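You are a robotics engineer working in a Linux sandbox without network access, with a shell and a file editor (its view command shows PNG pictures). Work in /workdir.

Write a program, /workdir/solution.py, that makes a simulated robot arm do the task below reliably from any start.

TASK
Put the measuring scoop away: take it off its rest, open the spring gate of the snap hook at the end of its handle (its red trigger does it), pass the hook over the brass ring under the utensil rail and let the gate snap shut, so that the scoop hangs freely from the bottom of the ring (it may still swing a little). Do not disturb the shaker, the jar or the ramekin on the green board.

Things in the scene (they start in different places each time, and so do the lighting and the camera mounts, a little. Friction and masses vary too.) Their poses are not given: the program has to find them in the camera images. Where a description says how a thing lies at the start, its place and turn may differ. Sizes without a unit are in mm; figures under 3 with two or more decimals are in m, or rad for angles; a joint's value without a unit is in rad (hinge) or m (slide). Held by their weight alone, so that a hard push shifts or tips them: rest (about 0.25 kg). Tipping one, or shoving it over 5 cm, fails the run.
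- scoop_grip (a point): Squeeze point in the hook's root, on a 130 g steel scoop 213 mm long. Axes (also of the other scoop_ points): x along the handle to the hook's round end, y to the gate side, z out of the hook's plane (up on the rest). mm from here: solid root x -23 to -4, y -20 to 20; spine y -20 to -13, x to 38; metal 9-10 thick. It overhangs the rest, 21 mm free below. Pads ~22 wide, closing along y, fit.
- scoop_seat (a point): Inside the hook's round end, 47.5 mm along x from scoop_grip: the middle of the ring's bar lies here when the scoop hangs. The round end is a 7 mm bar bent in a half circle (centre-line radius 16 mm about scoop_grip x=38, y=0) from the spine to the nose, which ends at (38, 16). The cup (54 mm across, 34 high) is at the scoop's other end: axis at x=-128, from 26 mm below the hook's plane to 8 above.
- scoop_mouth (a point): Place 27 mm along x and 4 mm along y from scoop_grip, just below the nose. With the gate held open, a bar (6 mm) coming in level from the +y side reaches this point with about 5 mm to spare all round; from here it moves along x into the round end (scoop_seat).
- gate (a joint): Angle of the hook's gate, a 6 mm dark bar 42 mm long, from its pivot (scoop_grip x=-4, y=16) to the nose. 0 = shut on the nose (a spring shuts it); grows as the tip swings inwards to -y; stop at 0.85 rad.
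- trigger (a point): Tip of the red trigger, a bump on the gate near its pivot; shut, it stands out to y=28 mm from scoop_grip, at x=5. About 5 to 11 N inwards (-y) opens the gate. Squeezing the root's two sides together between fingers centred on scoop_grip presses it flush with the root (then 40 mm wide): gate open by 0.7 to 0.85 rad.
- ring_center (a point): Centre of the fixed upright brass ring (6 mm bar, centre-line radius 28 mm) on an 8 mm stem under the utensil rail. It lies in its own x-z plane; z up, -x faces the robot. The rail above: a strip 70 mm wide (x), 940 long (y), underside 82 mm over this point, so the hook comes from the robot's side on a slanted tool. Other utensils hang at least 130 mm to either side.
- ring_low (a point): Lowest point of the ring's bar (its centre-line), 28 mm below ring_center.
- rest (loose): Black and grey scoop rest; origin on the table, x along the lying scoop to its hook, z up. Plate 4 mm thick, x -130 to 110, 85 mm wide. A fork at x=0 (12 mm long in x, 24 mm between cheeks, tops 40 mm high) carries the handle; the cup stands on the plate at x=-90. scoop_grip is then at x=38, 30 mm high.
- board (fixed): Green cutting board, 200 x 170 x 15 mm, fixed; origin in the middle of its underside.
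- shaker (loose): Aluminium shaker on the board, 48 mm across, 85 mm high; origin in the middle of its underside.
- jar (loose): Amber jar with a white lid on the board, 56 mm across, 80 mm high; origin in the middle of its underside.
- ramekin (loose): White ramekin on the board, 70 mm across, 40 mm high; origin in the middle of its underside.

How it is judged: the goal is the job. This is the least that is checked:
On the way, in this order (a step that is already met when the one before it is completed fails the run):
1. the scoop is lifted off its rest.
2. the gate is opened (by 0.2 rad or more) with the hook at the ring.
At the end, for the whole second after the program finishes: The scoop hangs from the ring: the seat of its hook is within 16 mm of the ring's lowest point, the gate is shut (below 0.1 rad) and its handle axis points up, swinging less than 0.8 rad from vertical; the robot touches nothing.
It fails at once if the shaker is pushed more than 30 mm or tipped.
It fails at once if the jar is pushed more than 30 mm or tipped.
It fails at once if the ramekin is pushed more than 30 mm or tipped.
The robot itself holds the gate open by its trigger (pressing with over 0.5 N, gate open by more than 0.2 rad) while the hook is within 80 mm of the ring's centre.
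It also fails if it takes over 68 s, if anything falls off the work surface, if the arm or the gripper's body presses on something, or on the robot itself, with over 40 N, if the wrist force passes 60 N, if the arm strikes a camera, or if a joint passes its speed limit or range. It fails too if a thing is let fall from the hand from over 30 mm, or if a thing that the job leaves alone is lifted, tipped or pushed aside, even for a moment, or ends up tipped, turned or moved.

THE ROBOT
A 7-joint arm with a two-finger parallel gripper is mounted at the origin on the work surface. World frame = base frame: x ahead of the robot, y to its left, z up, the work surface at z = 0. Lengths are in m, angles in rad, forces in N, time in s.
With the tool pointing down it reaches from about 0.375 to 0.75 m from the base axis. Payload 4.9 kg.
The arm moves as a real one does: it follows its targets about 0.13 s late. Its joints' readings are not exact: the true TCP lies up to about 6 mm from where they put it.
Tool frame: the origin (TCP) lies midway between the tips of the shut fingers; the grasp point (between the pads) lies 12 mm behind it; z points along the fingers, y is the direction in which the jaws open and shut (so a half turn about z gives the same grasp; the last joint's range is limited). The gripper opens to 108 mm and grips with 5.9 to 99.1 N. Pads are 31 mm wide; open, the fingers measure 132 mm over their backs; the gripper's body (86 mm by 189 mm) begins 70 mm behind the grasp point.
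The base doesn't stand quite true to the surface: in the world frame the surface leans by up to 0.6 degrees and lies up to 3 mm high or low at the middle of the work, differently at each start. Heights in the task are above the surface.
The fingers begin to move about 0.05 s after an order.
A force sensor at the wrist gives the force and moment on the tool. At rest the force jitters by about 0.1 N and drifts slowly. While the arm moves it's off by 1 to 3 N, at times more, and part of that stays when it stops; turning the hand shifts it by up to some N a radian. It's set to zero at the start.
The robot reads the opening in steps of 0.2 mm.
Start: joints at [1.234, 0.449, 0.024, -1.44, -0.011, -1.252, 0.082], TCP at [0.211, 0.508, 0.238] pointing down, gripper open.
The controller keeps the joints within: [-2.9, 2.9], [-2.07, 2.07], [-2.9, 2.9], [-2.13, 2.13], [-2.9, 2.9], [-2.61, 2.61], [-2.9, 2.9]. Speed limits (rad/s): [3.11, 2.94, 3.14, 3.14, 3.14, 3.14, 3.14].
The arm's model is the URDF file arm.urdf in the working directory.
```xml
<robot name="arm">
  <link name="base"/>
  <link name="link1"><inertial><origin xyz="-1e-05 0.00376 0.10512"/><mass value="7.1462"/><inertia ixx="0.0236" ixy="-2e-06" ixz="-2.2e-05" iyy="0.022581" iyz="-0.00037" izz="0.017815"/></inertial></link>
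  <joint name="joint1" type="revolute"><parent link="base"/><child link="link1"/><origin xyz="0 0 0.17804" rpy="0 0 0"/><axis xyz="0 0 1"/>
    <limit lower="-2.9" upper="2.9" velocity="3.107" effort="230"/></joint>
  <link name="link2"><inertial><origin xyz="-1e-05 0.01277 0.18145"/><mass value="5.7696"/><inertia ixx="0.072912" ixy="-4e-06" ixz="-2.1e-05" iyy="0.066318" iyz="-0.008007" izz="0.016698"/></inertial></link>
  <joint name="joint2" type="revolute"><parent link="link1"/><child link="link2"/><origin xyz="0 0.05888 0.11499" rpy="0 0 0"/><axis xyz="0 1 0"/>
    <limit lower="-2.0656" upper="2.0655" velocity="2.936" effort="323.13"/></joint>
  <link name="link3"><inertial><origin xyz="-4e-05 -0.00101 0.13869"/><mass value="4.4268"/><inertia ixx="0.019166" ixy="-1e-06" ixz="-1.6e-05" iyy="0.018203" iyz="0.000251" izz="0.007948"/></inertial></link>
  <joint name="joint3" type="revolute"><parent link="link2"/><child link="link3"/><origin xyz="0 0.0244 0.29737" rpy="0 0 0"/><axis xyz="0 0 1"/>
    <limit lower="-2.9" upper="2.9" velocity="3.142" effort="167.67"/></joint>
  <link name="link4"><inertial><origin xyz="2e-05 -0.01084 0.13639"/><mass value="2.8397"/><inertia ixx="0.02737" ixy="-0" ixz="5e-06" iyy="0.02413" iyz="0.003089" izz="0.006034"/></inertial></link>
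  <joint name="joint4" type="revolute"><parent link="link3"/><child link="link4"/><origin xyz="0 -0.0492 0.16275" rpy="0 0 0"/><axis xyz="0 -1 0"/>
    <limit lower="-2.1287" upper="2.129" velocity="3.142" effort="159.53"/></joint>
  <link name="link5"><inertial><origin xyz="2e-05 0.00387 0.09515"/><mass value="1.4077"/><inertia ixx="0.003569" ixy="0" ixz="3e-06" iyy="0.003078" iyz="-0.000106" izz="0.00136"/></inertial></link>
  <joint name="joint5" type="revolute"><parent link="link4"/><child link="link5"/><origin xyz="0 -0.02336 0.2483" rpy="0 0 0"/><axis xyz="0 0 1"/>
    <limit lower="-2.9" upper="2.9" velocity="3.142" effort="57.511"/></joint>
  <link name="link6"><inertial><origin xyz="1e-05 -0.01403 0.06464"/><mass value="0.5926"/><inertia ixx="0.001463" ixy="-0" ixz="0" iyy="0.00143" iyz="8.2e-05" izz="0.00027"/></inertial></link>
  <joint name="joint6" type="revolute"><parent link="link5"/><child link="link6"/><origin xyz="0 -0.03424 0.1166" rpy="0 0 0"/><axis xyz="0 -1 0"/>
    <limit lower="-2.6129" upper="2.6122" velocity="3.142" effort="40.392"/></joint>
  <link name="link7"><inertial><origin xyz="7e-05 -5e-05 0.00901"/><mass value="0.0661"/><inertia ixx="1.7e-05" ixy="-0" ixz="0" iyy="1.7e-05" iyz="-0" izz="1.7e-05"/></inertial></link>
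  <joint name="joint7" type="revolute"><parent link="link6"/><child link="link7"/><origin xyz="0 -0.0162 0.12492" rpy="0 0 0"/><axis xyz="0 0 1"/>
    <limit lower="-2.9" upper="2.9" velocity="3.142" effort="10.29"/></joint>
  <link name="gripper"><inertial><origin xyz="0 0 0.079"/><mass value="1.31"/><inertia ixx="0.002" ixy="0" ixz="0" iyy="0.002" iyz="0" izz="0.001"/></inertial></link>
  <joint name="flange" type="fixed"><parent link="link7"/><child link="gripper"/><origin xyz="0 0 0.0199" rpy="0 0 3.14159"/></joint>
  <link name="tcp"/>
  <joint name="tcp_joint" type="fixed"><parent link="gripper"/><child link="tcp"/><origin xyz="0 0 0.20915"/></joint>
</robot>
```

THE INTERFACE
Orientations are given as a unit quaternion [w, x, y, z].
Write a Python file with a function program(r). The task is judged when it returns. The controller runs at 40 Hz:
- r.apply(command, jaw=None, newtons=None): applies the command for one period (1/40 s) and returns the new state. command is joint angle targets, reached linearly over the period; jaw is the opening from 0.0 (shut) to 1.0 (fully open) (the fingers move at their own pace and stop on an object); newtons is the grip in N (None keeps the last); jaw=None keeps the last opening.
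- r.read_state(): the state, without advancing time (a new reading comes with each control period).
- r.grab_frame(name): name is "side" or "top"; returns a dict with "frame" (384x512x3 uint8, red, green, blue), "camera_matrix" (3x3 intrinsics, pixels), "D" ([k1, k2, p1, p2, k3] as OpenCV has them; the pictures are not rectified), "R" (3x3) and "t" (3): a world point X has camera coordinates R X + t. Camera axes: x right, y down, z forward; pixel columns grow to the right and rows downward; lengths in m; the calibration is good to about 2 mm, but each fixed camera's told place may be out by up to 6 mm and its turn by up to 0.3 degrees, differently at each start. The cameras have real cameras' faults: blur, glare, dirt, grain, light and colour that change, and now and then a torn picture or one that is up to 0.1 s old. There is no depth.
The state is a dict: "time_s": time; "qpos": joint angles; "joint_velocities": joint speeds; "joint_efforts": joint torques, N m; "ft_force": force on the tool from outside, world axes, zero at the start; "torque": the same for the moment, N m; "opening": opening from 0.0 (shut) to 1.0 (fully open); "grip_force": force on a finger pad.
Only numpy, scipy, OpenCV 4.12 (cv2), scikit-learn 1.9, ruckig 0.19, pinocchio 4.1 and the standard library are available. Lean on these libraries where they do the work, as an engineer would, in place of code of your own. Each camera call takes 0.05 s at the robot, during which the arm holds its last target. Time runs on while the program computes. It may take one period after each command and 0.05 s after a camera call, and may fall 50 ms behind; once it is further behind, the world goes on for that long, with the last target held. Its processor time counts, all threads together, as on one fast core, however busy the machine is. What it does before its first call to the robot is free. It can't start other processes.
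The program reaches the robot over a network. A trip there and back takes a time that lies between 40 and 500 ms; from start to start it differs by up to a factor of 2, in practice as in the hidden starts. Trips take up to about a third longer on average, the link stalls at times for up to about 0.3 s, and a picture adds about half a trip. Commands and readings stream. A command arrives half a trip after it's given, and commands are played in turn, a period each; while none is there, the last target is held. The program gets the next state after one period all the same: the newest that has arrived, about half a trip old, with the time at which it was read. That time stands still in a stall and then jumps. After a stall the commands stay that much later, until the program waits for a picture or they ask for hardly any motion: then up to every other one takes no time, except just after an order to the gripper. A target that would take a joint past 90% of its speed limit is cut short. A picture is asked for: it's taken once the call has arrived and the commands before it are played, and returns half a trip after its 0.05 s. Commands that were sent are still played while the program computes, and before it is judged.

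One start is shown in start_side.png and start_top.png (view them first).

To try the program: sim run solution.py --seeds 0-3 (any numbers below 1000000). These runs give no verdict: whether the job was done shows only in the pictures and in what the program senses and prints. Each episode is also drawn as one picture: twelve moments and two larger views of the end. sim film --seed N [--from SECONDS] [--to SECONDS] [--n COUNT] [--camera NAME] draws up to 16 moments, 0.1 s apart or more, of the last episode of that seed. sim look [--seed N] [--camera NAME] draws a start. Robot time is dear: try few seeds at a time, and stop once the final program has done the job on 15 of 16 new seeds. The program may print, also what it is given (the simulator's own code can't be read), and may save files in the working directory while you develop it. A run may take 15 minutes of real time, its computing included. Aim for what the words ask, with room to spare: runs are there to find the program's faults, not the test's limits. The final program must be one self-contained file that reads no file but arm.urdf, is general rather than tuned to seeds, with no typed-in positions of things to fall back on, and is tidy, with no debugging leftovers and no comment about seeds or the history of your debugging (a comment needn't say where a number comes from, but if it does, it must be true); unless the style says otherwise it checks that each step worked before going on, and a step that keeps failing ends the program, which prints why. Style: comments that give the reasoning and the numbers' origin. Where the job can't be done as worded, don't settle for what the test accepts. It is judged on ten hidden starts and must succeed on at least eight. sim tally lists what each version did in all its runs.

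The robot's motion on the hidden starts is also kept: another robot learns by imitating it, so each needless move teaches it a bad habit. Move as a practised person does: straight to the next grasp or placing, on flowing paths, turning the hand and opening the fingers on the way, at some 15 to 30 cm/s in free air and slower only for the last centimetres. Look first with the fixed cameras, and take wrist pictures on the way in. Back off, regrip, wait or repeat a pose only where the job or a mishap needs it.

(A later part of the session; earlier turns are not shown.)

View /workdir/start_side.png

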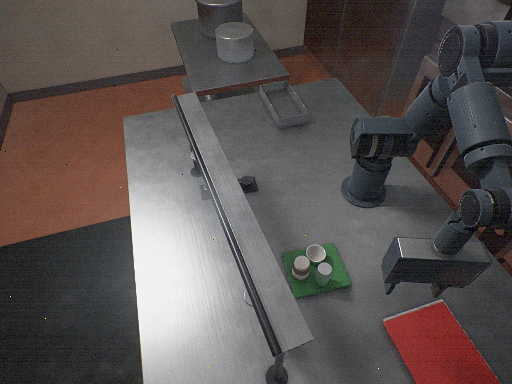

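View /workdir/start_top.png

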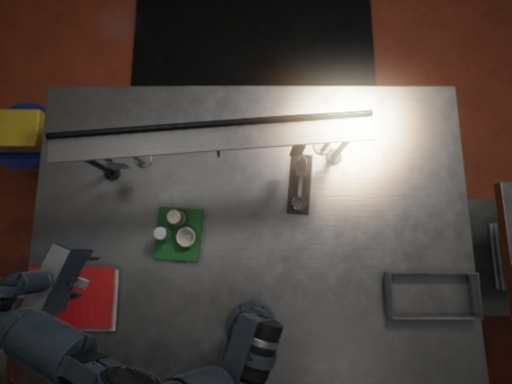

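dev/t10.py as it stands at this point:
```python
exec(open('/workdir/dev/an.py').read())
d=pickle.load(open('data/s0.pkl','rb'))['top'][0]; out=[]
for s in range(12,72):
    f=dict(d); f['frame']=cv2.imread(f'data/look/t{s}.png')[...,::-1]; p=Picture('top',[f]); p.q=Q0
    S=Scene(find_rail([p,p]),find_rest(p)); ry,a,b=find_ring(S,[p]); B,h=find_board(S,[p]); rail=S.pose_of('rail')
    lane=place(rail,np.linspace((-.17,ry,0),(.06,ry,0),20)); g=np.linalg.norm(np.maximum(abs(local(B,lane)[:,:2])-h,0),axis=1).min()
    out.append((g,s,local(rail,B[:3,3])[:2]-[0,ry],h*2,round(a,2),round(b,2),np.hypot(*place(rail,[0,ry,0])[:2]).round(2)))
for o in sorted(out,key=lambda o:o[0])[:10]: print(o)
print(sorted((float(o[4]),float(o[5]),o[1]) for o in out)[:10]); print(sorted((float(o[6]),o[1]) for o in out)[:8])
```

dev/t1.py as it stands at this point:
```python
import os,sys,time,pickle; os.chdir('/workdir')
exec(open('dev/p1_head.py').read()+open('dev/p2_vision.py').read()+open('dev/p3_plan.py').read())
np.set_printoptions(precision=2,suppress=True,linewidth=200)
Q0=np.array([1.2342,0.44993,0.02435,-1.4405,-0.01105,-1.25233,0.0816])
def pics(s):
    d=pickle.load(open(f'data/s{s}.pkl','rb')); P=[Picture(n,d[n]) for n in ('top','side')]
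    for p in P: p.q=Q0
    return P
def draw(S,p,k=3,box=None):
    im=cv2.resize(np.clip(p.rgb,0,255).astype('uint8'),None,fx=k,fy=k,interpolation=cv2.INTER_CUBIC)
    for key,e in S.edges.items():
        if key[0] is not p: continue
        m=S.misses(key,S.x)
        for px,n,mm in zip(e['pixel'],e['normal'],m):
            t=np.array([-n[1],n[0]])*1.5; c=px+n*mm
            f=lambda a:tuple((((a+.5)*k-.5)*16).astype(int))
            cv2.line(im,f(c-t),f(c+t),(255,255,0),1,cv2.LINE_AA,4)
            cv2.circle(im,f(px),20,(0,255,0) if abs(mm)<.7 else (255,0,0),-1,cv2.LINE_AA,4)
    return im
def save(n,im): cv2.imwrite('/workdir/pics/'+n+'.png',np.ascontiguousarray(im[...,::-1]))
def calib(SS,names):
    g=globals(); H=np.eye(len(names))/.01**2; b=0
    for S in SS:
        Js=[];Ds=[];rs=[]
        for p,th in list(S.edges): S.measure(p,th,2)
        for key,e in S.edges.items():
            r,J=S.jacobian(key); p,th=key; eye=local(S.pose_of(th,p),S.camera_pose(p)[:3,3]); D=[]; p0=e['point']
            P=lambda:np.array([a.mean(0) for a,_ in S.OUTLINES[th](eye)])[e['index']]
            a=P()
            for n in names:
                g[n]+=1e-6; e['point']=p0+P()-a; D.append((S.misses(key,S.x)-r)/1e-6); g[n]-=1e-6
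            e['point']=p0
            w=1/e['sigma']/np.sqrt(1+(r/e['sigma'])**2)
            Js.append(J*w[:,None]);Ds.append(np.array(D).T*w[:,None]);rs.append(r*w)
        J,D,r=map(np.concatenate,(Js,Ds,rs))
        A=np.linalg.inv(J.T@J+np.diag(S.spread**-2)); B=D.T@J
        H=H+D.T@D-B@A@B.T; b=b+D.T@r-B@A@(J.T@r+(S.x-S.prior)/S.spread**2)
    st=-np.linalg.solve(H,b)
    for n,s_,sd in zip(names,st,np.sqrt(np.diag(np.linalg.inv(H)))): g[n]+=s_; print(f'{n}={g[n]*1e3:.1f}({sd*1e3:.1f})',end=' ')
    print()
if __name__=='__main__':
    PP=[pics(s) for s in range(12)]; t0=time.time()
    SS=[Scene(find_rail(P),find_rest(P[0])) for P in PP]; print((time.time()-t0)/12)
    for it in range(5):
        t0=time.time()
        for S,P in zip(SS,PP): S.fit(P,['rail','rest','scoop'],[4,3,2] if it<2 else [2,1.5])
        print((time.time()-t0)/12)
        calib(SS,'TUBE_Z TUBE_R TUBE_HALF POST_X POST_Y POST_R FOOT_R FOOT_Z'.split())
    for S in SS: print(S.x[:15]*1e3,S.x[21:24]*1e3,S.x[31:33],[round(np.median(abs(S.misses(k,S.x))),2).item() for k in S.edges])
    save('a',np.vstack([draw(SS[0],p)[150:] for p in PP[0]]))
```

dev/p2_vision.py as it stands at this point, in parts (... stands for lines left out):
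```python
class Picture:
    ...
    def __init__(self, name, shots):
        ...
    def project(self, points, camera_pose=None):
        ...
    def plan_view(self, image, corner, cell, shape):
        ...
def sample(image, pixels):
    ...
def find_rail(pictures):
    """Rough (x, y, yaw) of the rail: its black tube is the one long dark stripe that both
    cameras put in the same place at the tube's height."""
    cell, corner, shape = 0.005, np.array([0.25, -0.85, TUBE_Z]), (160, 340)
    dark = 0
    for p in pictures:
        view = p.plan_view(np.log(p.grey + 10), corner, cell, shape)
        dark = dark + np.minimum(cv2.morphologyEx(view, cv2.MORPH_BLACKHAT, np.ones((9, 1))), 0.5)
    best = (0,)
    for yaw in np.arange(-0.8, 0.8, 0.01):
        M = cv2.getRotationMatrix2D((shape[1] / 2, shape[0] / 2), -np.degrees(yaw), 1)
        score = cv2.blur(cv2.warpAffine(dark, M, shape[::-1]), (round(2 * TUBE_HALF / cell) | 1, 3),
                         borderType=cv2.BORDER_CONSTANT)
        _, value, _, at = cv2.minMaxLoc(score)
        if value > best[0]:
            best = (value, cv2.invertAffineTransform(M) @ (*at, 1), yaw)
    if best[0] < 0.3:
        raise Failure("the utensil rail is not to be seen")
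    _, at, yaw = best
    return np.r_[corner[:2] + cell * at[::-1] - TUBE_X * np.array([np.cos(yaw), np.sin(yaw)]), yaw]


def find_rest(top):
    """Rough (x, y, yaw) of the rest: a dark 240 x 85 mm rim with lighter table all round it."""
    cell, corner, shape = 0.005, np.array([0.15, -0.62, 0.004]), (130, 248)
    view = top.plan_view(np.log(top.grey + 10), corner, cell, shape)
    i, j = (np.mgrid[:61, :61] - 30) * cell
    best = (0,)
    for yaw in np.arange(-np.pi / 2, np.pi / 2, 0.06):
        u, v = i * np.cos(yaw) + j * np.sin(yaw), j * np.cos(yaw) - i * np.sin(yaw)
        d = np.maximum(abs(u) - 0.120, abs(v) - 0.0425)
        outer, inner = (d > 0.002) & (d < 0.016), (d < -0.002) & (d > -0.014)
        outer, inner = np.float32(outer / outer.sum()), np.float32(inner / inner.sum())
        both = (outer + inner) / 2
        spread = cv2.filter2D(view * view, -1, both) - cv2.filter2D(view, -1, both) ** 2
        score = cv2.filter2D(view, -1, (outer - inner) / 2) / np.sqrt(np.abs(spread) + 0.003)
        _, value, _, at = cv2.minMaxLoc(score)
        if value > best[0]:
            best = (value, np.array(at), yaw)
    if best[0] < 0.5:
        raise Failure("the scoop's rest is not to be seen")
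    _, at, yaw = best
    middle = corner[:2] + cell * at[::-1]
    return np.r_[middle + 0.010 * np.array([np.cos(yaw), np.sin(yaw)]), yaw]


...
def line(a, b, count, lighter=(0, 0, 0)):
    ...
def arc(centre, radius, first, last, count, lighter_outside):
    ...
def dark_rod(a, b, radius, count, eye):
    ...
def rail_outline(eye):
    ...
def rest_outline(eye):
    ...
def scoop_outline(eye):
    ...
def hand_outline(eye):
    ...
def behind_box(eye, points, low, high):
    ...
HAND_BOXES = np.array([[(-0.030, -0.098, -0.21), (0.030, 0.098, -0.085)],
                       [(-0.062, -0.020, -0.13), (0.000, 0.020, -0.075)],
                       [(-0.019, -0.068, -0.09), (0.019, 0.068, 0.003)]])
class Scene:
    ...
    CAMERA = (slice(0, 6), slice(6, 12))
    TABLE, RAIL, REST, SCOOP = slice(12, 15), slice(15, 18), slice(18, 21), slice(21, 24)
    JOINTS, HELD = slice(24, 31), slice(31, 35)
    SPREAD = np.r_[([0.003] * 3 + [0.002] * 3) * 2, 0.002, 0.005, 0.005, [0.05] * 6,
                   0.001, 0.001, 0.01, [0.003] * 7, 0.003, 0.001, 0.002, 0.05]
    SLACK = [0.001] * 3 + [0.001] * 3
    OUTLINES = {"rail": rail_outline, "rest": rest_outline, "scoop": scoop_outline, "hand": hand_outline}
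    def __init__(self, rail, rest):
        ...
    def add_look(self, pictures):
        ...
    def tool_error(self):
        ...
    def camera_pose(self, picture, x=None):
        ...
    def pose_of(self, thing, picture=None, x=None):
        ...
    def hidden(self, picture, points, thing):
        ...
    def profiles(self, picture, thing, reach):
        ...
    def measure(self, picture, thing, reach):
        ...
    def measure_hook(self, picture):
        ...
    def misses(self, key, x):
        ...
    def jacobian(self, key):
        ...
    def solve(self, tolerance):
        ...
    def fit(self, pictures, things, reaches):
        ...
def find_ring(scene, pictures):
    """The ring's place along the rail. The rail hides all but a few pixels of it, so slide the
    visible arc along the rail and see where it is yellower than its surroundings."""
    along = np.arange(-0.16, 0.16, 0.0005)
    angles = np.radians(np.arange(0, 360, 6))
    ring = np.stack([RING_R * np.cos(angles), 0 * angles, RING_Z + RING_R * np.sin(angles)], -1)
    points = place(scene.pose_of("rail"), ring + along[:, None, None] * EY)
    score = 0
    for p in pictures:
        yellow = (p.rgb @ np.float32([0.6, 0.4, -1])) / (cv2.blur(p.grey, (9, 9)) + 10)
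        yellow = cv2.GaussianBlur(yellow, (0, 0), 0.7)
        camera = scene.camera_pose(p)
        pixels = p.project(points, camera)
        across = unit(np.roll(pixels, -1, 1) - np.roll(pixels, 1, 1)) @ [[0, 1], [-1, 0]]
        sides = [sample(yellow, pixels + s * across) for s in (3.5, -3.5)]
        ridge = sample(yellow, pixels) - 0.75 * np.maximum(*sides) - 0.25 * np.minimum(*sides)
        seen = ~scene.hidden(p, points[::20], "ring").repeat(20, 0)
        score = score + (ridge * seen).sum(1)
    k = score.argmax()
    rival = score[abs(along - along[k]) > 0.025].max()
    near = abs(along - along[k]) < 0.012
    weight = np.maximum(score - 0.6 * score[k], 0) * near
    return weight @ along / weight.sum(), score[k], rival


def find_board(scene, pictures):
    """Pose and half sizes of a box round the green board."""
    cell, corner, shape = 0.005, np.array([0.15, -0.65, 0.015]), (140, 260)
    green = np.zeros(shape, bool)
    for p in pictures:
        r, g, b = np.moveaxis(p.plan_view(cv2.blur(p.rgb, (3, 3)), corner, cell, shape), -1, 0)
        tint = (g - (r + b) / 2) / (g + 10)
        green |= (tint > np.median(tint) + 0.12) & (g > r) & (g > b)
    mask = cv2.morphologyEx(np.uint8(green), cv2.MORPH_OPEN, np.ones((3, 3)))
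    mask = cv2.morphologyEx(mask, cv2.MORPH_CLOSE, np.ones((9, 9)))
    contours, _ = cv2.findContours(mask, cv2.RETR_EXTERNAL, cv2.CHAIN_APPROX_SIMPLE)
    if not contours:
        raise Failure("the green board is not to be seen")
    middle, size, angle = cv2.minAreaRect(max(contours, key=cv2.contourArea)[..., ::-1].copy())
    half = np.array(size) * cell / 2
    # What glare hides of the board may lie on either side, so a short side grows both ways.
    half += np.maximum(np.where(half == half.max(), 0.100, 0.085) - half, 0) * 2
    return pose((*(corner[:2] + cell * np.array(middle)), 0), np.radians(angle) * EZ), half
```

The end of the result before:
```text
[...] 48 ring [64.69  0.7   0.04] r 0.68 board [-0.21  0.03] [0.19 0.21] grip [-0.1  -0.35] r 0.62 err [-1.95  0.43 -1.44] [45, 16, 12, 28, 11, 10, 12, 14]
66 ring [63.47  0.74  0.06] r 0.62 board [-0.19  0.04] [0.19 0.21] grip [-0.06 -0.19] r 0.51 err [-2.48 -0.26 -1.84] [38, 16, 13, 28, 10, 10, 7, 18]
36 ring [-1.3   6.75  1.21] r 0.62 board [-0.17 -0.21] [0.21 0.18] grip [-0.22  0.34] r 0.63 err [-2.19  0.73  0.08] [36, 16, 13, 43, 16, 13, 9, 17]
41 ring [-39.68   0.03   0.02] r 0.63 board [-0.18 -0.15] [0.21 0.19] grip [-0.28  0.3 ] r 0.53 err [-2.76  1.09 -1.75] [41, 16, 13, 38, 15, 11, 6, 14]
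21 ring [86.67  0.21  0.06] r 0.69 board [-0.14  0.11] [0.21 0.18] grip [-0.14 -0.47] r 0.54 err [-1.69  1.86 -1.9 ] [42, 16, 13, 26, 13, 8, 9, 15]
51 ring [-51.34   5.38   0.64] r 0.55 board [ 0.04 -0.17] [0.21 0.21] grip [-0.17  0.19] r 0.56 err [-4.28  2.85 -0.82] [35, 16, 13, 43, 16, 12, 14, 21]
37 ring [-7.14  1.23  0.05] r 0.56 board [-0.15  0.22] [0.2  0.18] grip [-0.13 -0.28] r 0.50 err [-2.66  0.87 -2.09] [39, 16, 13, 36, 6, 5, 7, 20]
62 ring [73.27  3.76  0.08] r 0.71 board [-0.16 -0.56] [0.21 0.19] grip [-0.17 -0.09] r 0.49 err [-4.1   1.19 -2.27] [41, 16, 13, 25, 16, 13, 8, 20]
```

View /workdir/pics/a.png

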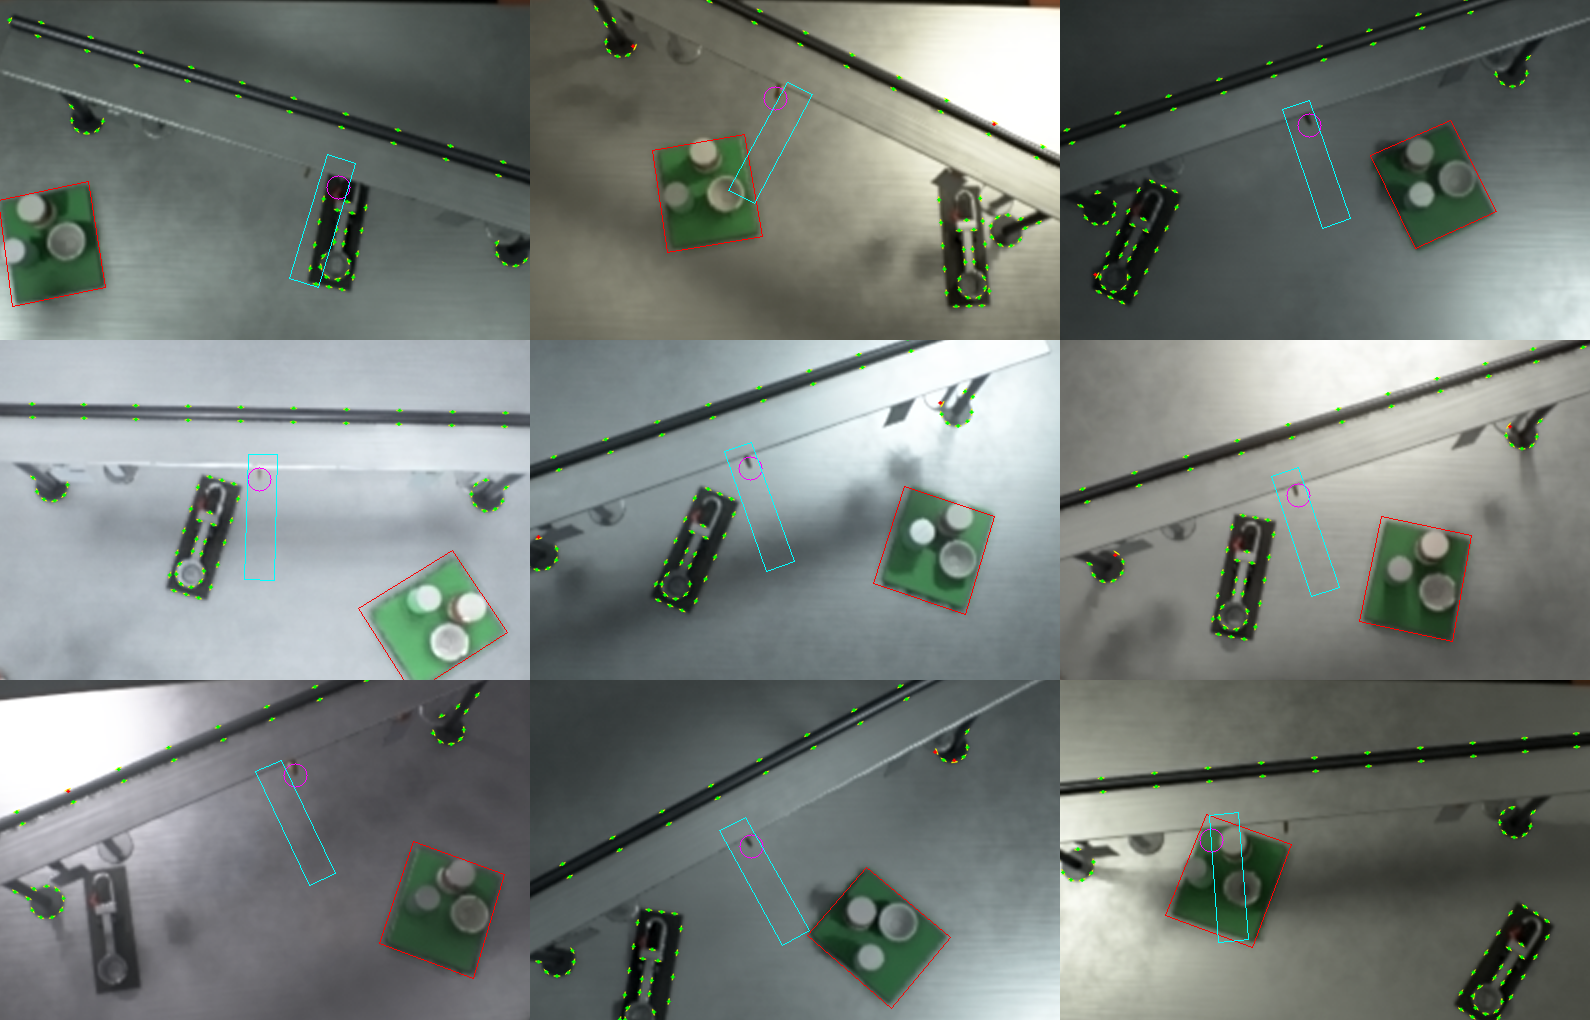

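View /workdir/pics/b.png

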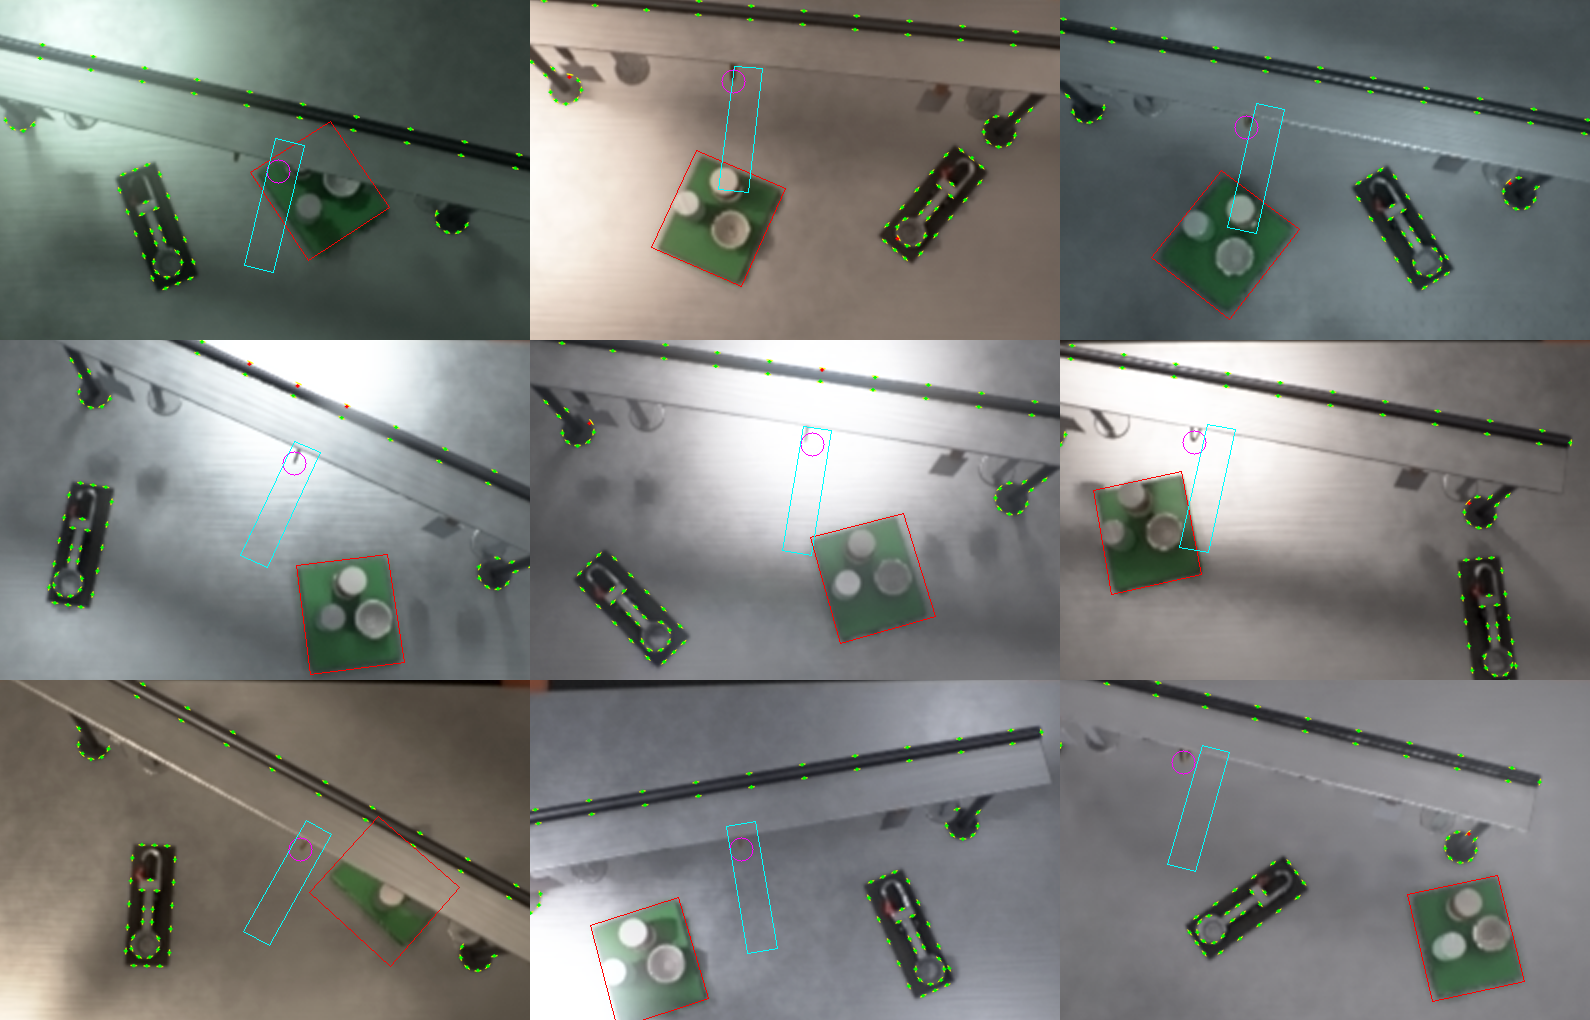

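```bash
cd /workdir; cat > dev/t12.py <<'E'
exec(open('/workdir/dev/an.py').read())
ims=[]
for s in [67,24,47,41,21,59,6,11,7,48,37,51]:
    P=pics(s); S=Scene(find_rail(P),find_rest(P[0])); S.fit(P,['rail'],[4,3,2,1.5]); rail=S.pose_of('rail')
    i,j=np.mgrid[:125,:750]*.0004
    X=place(rail,np.stack([-i+.0,.15-j,0*i+.285],-1))
    ims.append(np.hstack([np.clip(cv2.remap(p.rgb,p.project(X if p.camera==0 else place(rail,np.stack([.06-i*2.4,.15-j,0*i+.285],-1)),S.camera_pose(p)).astype('float32'),None,cv2.INTER_CUBIC)*k,0,255).astype('uint8') for p,k in zip(P,(1.5 if s in(67,24,47,59) else 1,1))]))
save('a',np.vstack(ims)); P=pics(59); print(find_rest(P[0])); save('b',cv2.resize(P[0].rgb.astype('uint8'),None,fx=2,fy=2))
E
python dev/t12.py
```

View /workdir/pics/a.png

View /workdir/pics/b.png

```text
[ 0.15 -0.61  1.55]
```

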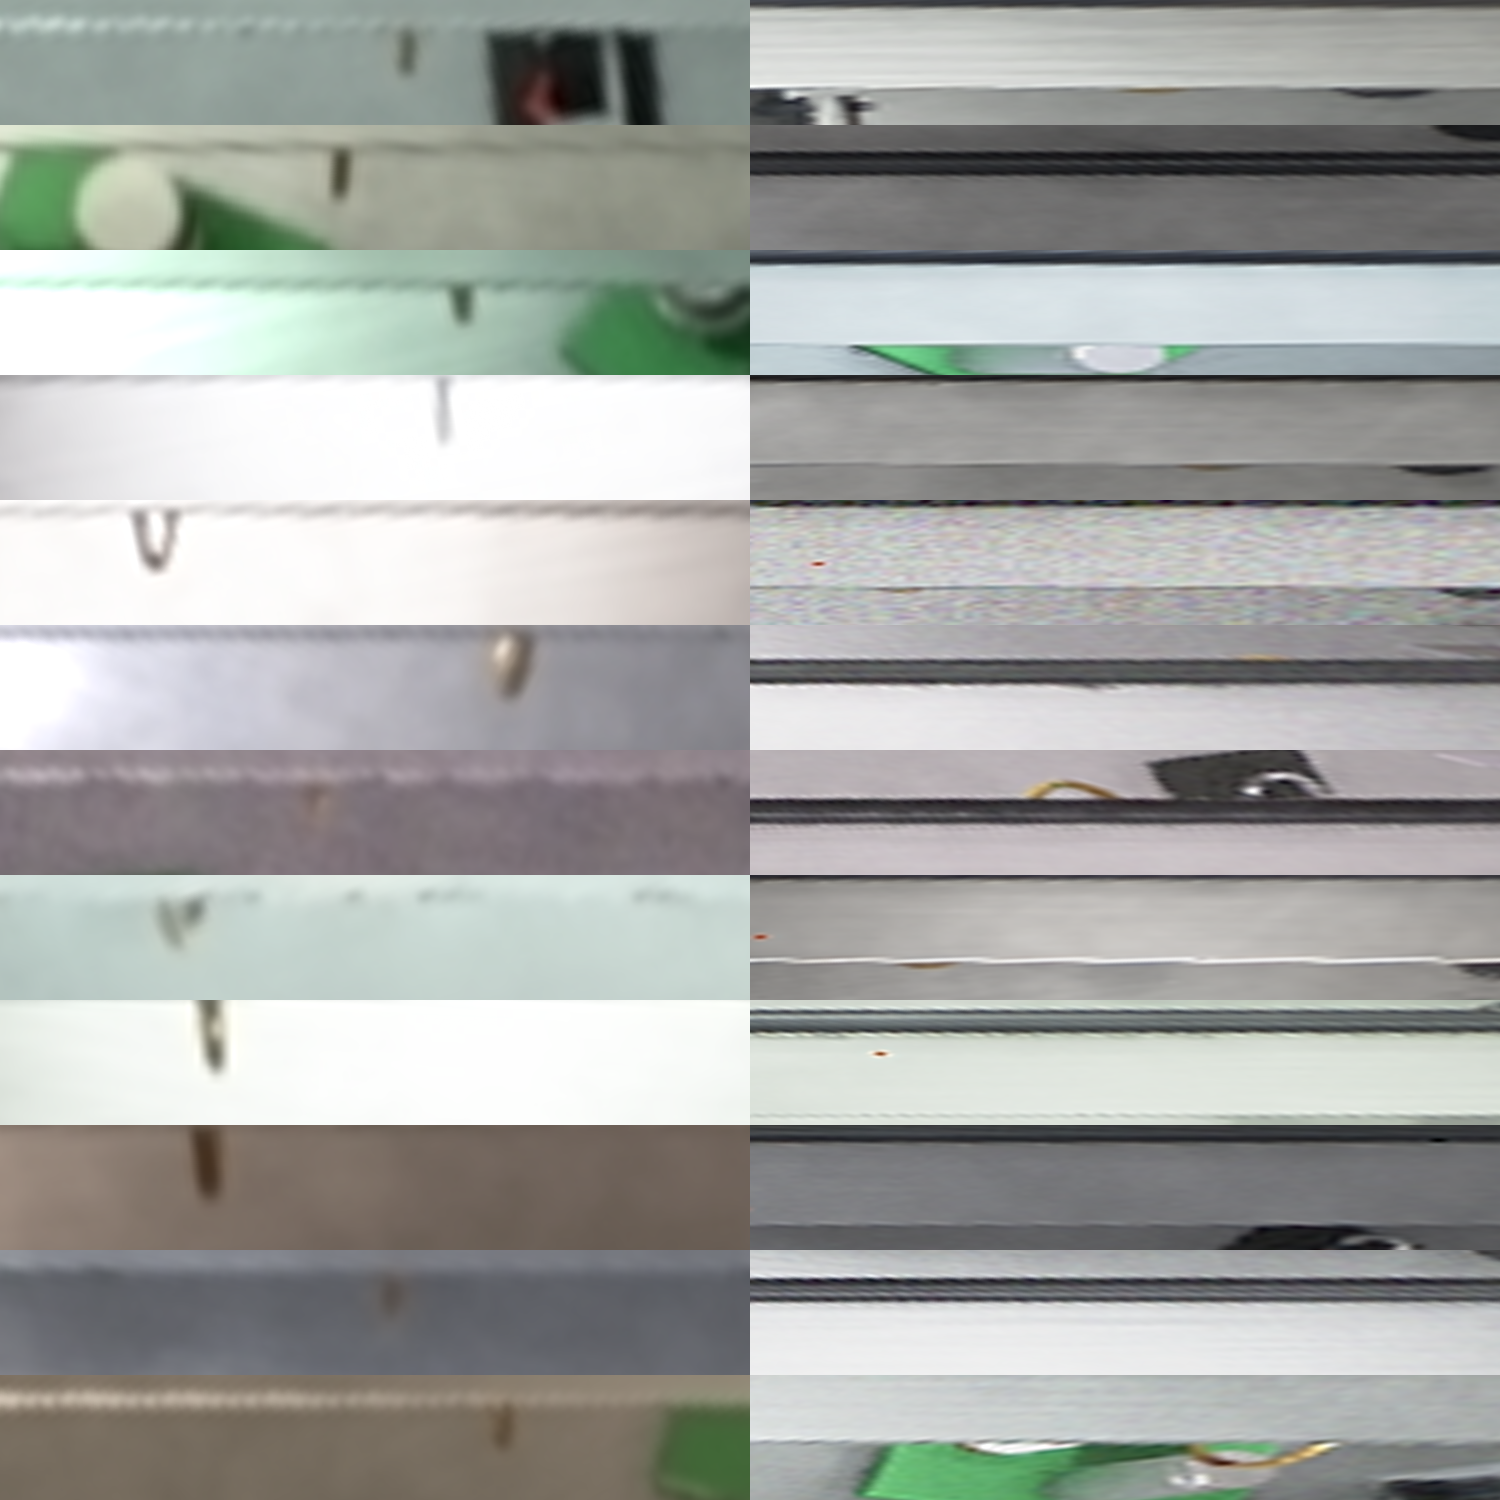

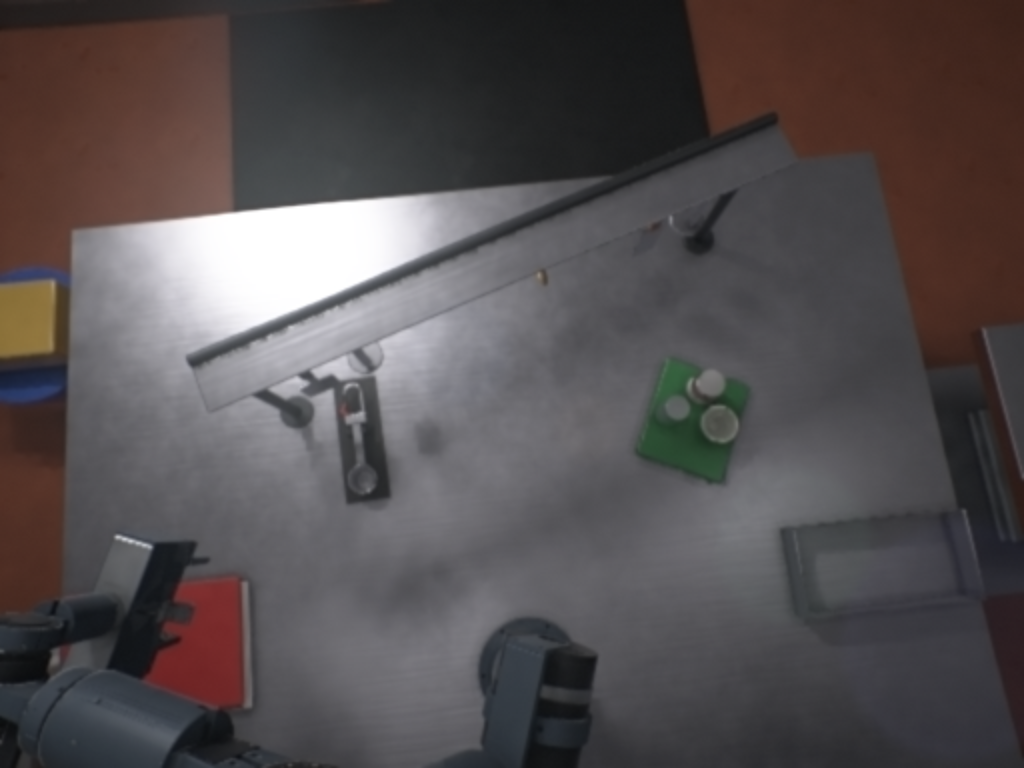

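```bash
cd /workdir/dev; python - <<'E'
s=open('p2_vision.py').read()
a=s.index('    along = np.arange(-0.16'); b=s.index('def find_board')
s=s[:a]+'''    along = np.arange(-0.12, 0.12, 0.0005)
    angles = np.radians(np.arange(0, 360, 6))
    ring = np.stack([RING_R * np.cos(angles), 0 * angles, RING_Z + RING_R * np.sin(angles)], -1)
    rail = scene.pose_of("rail")
    points = place(rail, ring + along[:, None, None] * EY)
    past_tip = place(rail, (-RING_R - 0.012, 0, RING_Z - 0.015) + along[:, None, None] * EY)
    score = 0
    for p in pictures:
        camera = scene.camera_pose(p)
        pixels = p.project(points, camera)
        tangent = (np.roll(pixels, -1, 1) - np.roll(pixels, 1, 1)) / 2
        across = unit(tangent) @ [[0, 1], [-1, 0]]
        rgb = cv2.GaussianBlur(p.rgb, (0, 0), 0.6)
        white = np.median(sample(rgb, pixels[::8]), axis=(0, 1)) + 10
        middle, left, right = (sample(rgb, pixels + s * across) / white for s in (0, 3.5, -3.5))
        yellow = [c[..., :2].min(-1) - c[..., 2] for c in (middle, left, right)]
        ridge = yellow[0] - np.maximum(yellow[1], yellow[2])
        if p.camera == 0:
            beyond = sample(rgb, p.project(past_tip, camera)) / white
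            around = np.minimum(np.minimum(left, right), beyond)
            ridge += 0.4 * np.maximum(around - middle, -0.05)[..., 2]
        seen = ~scene.hidden(p, points[::20], "ring").repeat(20, 0)
        score = score + (ridge * seen * np.linalg.norm(tangent, axis=-1)).sum(1)
    k = score.argmax()
    rival = score[abs(along - along[k]) > 0.025].max()
    weight = np.maximum(score - 0.5 * score[k], 0) * (abs(along - along[k]) < 0.012)
    return weight @ along / weight.sum(), score[k], rival


'''+s[b:]
s=s.replace('''        _, value, _, at = cv2.minMaxLoc(score)
        if value > best[0]:
            best = (value, np.array(at), yaw)''','''        _, value, _, at = cv2.minMaxLoc(score, in_reach)
        if value > best[0]:
            best = (value, np.array(at), yaw)''').replace('''    i, j = (np.mgrid[:61, :61] - 30) * cell
''','''    view -= cv2.GaussianBlur(view, (0, 0), 20)
    x, y = corner[:2, None, None] + np.mgrid[:shape[0], :shape[1]] * cell
    in_reach = np.uint8((x > 0.22) & (abs(y) < 0.52) & (abs(np.hypot(x, y) - 0.52) < 0.22))
    i, j = (np.mgrid[:61, :61] - 30) * cell
''')
open('p2_vision.py','w').write(s)
E
cat > t13.py <<'E'
exec(open('/workdir/dev/an.py').read())
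import glob
cal=sorted(int(f[6:-4]) for f in glob.glob('data/s*.pkl')); d=pickle.load(open('data/s0.pkl','rb'))['top'][0]; SP=Scene.SPREAD.copy()
for s in cal+[s for s in range(12,72) if s not in cal]:
    if s in cal: P=pics(s); S=Scene(find_rail(P),find_rest(P[0])); S.fit(P,['rail','rest','scoop'],[4,3,2,1.5])
    else:
        f=dict(d); f['frame']=cv2.imread(f'data/look/t{s}.png')[...,::-1]; p=Picture('top',[f]); p.q=Q0; P=[p]
        Scene.SPREAD=SP.copy(); Scene.SPREAD[:6]=.02; S=Scene(find_rail([p,p]),find_rest(p)); S.fit(P,['rail','rest','scoop'],[6,6,4,3,2,1.5])
    t0=time.time(); ry,a,b=find_ring(S,P); t0=time.time()-t0; r1=find_ring(S,P[:1]); B,h=find_board(S,P); bb=local(S.pose_of('rail'),B[:3,3])[:2]-[0,ry]
    print(s,np.array([ry*1e3,a,b]),np.array([r1[0]*1e3,*r1[1:]]),[int((abs(S.misses(k,S.x))<.6).sum()) for k in S.edges],bb,'%.2f %.3f'%(np.hypot(*bb),t0))
E
python t13.py
```

```text
0 [73.94  2.04 -0.04] [73.93  0.91 -0.02] [42, 16, 13, 39, 14, 10] [-0.23  0.12] 0.26 0.019
1 [-13.18   1.29   0.04] [-13.18   1.29   0.04] [41, 16, 13, 45, 6, 8] [-0.28 -0.26] 0.38 0.017
2 [42.6   2.22 -0.13] [42.6   2.22 -0.13] [39, 16, 13, 37, 14, 11] [-0.3   0.35] 0.46 0.018
3 [-11.58   2.94   0.02] [-11.59   2.19   0.02] [38, 16, 13, 29, 15, 11] [-0.19  0.11] 0.22 0.018
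4 [-20.34   1.05  -0.04] [-20.34   1.05  -0.04] [42, 16, 13, 39, 5, 8] [-0.32 -0.26] 0.41 0.017
5 [-18.54   0.97  -0.05] [-18.54   0.97  -0.05] [42, 16, 13, 39, 8, 9] [-0.13  0.31] 0.33 0.019
6 [22.22  2.74 -0.03] [23.49  0.47 -0.01] [37, 16, 13, 49, 7, 1] [-0.1   0.13] 0.17 0.017
7 [64.54  2.09 -0.03] [64.54  2.09 -0.03] [37, 16, 13, 25, 16, 11] [-0.39 -0.44] 0.59 0.018
8 [-19.67   1.75  -0.04] [-19.67   1.75  -0.04] [43, 16, 13, 25, 15, 8] [-0.34  0.26] 0.43 0.018
9 [74.88  1.38  0.03] [74.88  1.38  0.03] [41, 16, 13, 36, 14, 10] [-0.39  0.21] 0.45 0.019
10 [-67.94   1.27  -0.03] [-67.96   1.08  -0.02] [41, 16, 12, 38, 16, 12] [-0.22 -0.27] 0.35 0.017
11 [80.65  0.5  -0.06] [83.79  0.19 -0.02] [39, 16, 13, 30, 16, 13] [-0.16 -0.5 ] 0.52 0.020
14 [ 8.78  2.08 -0.07] [ 8.77  1.63 -0.07] [37, 16, 13, 45, 6, 2] [-0.23 -0.3 ] 0.38 0.018
18 [11.23  0.72 -0.01] [11.23  0.72 -0.01] [40, 16, 13, 37, 4, 6] [-0.23 -0.34] 0.41 0.018
21 [88.68  0.47 -0.02] [88.68  0.47 -0.02] [42, 16, 13, 26, 13, 8] [-0.14  0.11] 0.18 0.017
24 [13.79  1.71 -0.04] [13.79  1.71 -0.04] [41, 16, 12, 43, 11, 12] [-0.04  0.13] 0.13 0.019
27 [53.85  2.34  0.05] [54.39  1.32 -0.09] [38, 16, 12, 48, 6, 3] [-0.19 -0.18] 0.27 0.019
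34 [49.96  3.53  0.37] [49.32  1.33  0.  ] [37, 13, 13, 37, 13, 9] [-0.18  0.08] 0.20 0.018
36 [0.01 4.53 0.64] [ 0.87  1.2  -0.05] [36, 16, 13, 44, 16, 13] [-0.17 -0.21] 0.27 0.019
37 [-6.69  0.65  0.03] [-6.69  0.65  0.03] [39, 16, 13, 36, 6, 5] [-0.15  0.22] 0.26 0.018
41 [-28.07   0.59  -0.  ] [-28.07   0.59  -0.  ] [41, 16, 13, 38, 15, 11] [-0.18 -0.16] 0.24 0.017
47 [-33.65   0.95  -0.09] [-33.65   0.95  -0.09] [34, 16, 13, 31, 13, 13] [ 0.01 -0.15] 0.15 0.019
48 [66.09  2.47 -0.17] [66.09  2.47 -0.17] [44, 16, 12, 28, 11, 10] [-0.21  0.03] 0.21 0.018
50 [25.93  2.01  0.11] [25.87  1.08 -0.01] [33, 16, 13, 45, 10, 6] [-0.24 -0.14] 0.28 0.018
51 [-49.88   3.28   0.54] [-51.52   0.88   0.02] [35, 16, 13, 44, 16, 12] [ 0.04 -0.18] 0.18 0.021
59 [-53.96   0.63  -0.06] [-53.96   0.63  -0.06] [41, 16, 13, 47, 11, 2] [-0.31 -0.2 ] 0.37 0.020
60 [6.7  1.85 0.06] [6.6  1.64 0.03] [35, 15, 11, 46, 13, 6] [-0.15 -0.21] 0.26 0.017
62 [73.33  1.54 -0.04] [70.74  0.16  0.01] [41, 16, 13, 25, 16, 13] [-0.15 -0.56] 0.58 0.020
66 [63.48  0.64 -0.01] [63.48  0.64 -0.01] [38, 16, 13, 28, 10, 10] [-0.19  0.04] 0.20 0.018
67 [-11.54   1.03   0.37] [-11.54   1.03   0.37] [37, 8, 10, 39, 5, 6] [-0.24  0.43] 0.49 0.019
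12 [-49.36   2.22  -0.  ] [-49.36   2.22  -0.  ] [42, 16, 13] [-0.17 -0.27] 0.31 0.010
13 [79.5   2.25 -0.04] [79.5   2.25 -0.04] [41, 16, 12] [-0.23 -0.35] 0.42 0.011
15 [-63.06   2.72   0.04] [-63.06   2.72   0.04] [45, 16, 13] [-0.09 -0.17] 0.19 0.009
16 [-87.38   1.7   -0.22] [-87.38   1.7   -0.22] [38, 16, 12] [-0.2  -0.15] 0.25 0.011
17 [-21.41   0.8    0.01] [-21.41   0.8    0.01] [37, 16, 13] [-0.09 -0.24] 0.26 0.011
19 [39.49  1.26 -0.02] [39.49  1.26 -0.02] [44, 16, 12] [-0.2  -0.43] 0.47 0.010
20 [-78.73   0.44  -0.15] [-78.73   0.44  -0.15] [40, 16, 13] [-0.14  0.44] 0.46 0.010
22 [86.08  1.55 -0.17] [86.08  1.55 -0.17] [38, 16, 13] [-0.2  -0.28] 0.34 0.012
23 [63.67  1.16 -0.06] [63.67  1.16 -0.06] [38, 16, 13] [-0.11 -0.29] 0.31 0.010
25 [-55.83   2.66  -0.  ] [-55.83   2.66  -0.  ] [40, 16, 12] [-0.21  0.24] 0.32 0.010
26 [10.96  1.16 -0.03] [10.96  1.16 -0.03] [38, 16, 13] [-0.19 -0.15] 0.24 0.010
28 [-34.11   1.56  -0.01] [-34.11   1.56  -0.01] [42, 16, 11] [-0.22 -0.45] 0.50 0.011
29 [-86.97   2.5   -0.05] [-86.97   2.5   -0.05] [40, 16, 11] [-0.18 -0.4 ] 0.43 0.010
30 [67.75  1.43 -0.24] [67.75  1.43 -0.24] [44, 16, 13] [-0.36  0.2 ] 0.41 0.011
31 [-104.07    2.36    0.04] [-104.07    2.36    0.04] [22, 16, 13] [-0.22 -0.24] 0.33 0.010
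32 [84.95  1.75 -0.33] [84.95  1.75 -0.33] [41, 16, 13] [-0.19  0.33] 0.38 0.010
33 [-24.59   1.66  -0.  ] [-24.59   1.66  -0.  ] [41, 16, 13] [-0.29 -0.19] 0.35 0.010
35 [-92.48   1.01  -0.05] [-92.48   1.01  -0.05] [40, 16, 13] [-0.22  0.25] 0.33 0.010
38 [-84.44   1.59   0.03] [-84.44   1.59   0.03] [43, 16, 12] [-0.23 -0.28] 0.36 0.010
39 [53.87  1.42 -0.02] [53.87  1.42 -0.02] [45, 16, 12] [-0.28  0.4 ] 0.49 0.011
40 [76.56  1.33 -0.01] [76.56  1.33 -0.01] [40, 16, 13] [-0.35  0.2 ] 0.41 0.010
42 [85.05  1.73 -0.24] [85.05  1.73 -0.24] [37, 16, 13] [-0.33  0.13] 0.36 0.011
43 [-46.02   0.37  -0.09] [-46.02   0.37  -0.09] [44, 16, 13] [-0.25  0.44] 0.51 0.010
44 [64.04  3.13  0.01] [64.04  3.13  0.01] [40, 16, 13] [-0.14  0.21] 0.25 0.011
45 [48.79  1.95 -0.01] [48.79  1.95 -0.01] [39, 16, 12] [-0.31 -0.39] 0.50 0.011
46 [-77.     0.85  -0.02] [-77.     0.85  -0.02] [40, 16, 13] [-0.25  0.43] 0.50 0.011
49 [-90.1    1.84  -0.02] [-90.1    1.84  -0.02] [40, 16, 12] [-0.18 -0.22] 0.28 0.010
52 [86.78  2.09  0.06] [86.78  2.09  0.06] [42, 16, 13] [-0.31 -0.4 ] 0.50 0.010
53 [28.12  1.25 -0.13] [28.12  1.25 -0.13] [39, 16, 13] [-0.17  0.13] 0.22 0.011
54 [-6.93  1.54 -0.04] [-6.93  1.54 -0.04] [41, 16, 12] [-0.35 -0.19] 0.40 0.011
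55 [43.47  0.92 -0.02] [43.47  0.92 -0.02] [40, 16, 13] [-0.12  0.31] 0.33 0.010
56 [-48.49   1.56  -0.03] [-48.49   1.56  -0.03] [45, 16, 12] [-0.32  0.38] 0.49 0.011
57 [-63.97   1.59  -0.01] [-63.97   1.59  -0.01] [38, 16, 13] [-0.26  0.12] 0.29 0.011
58 [-65.62   1.85   0.  ] [-65.62   1.85   0.  ] [44, 16, 13] [-0.18  0.14] 0.23 0.011
61 [88.04  1.15  0.06] [88.04  1.15  0.06] [41, 16, 13] [-0.23 -0.21] 0.31 0.011
63 [-59.71   2.46  -0.23] [-59.71   2.46  -0.23] [33, 16, 13] [-0.17  0.21] 0.27 0.010
64 [-77.03   1.65  -0.15] [-77.03   1.65  -0.15] [39, 16, 13] [-0.24 -0.4 ] 0.47 0.011
65 [17.99  1.11  0.02] [17.99  1.11  0.02] [42, 16, 13] [-0.21  0.3 ] 0.36 0.011
68 [36.42  1.85 -0.01] [36.42  1.85 -0.01] [46, 16, 12] [-0.3   0.22] 0.37 0.011
69 [56.75  1.38  0.15] [56.75  1.38  0.15] [40, 16, 11] [-0.33 -0.19] 0.37 0.011
70 [-5.98  1.59  0.03] [-5.98  1.59  0.03] [43, 16, 9] [-0.21  0.36] 0.42 0.012
71 [-81.02   1.56  -0.09] [-81.02   1.56  -0.09] [45, 16, 13] [-0.26  0.35] 0.44 0.011
```

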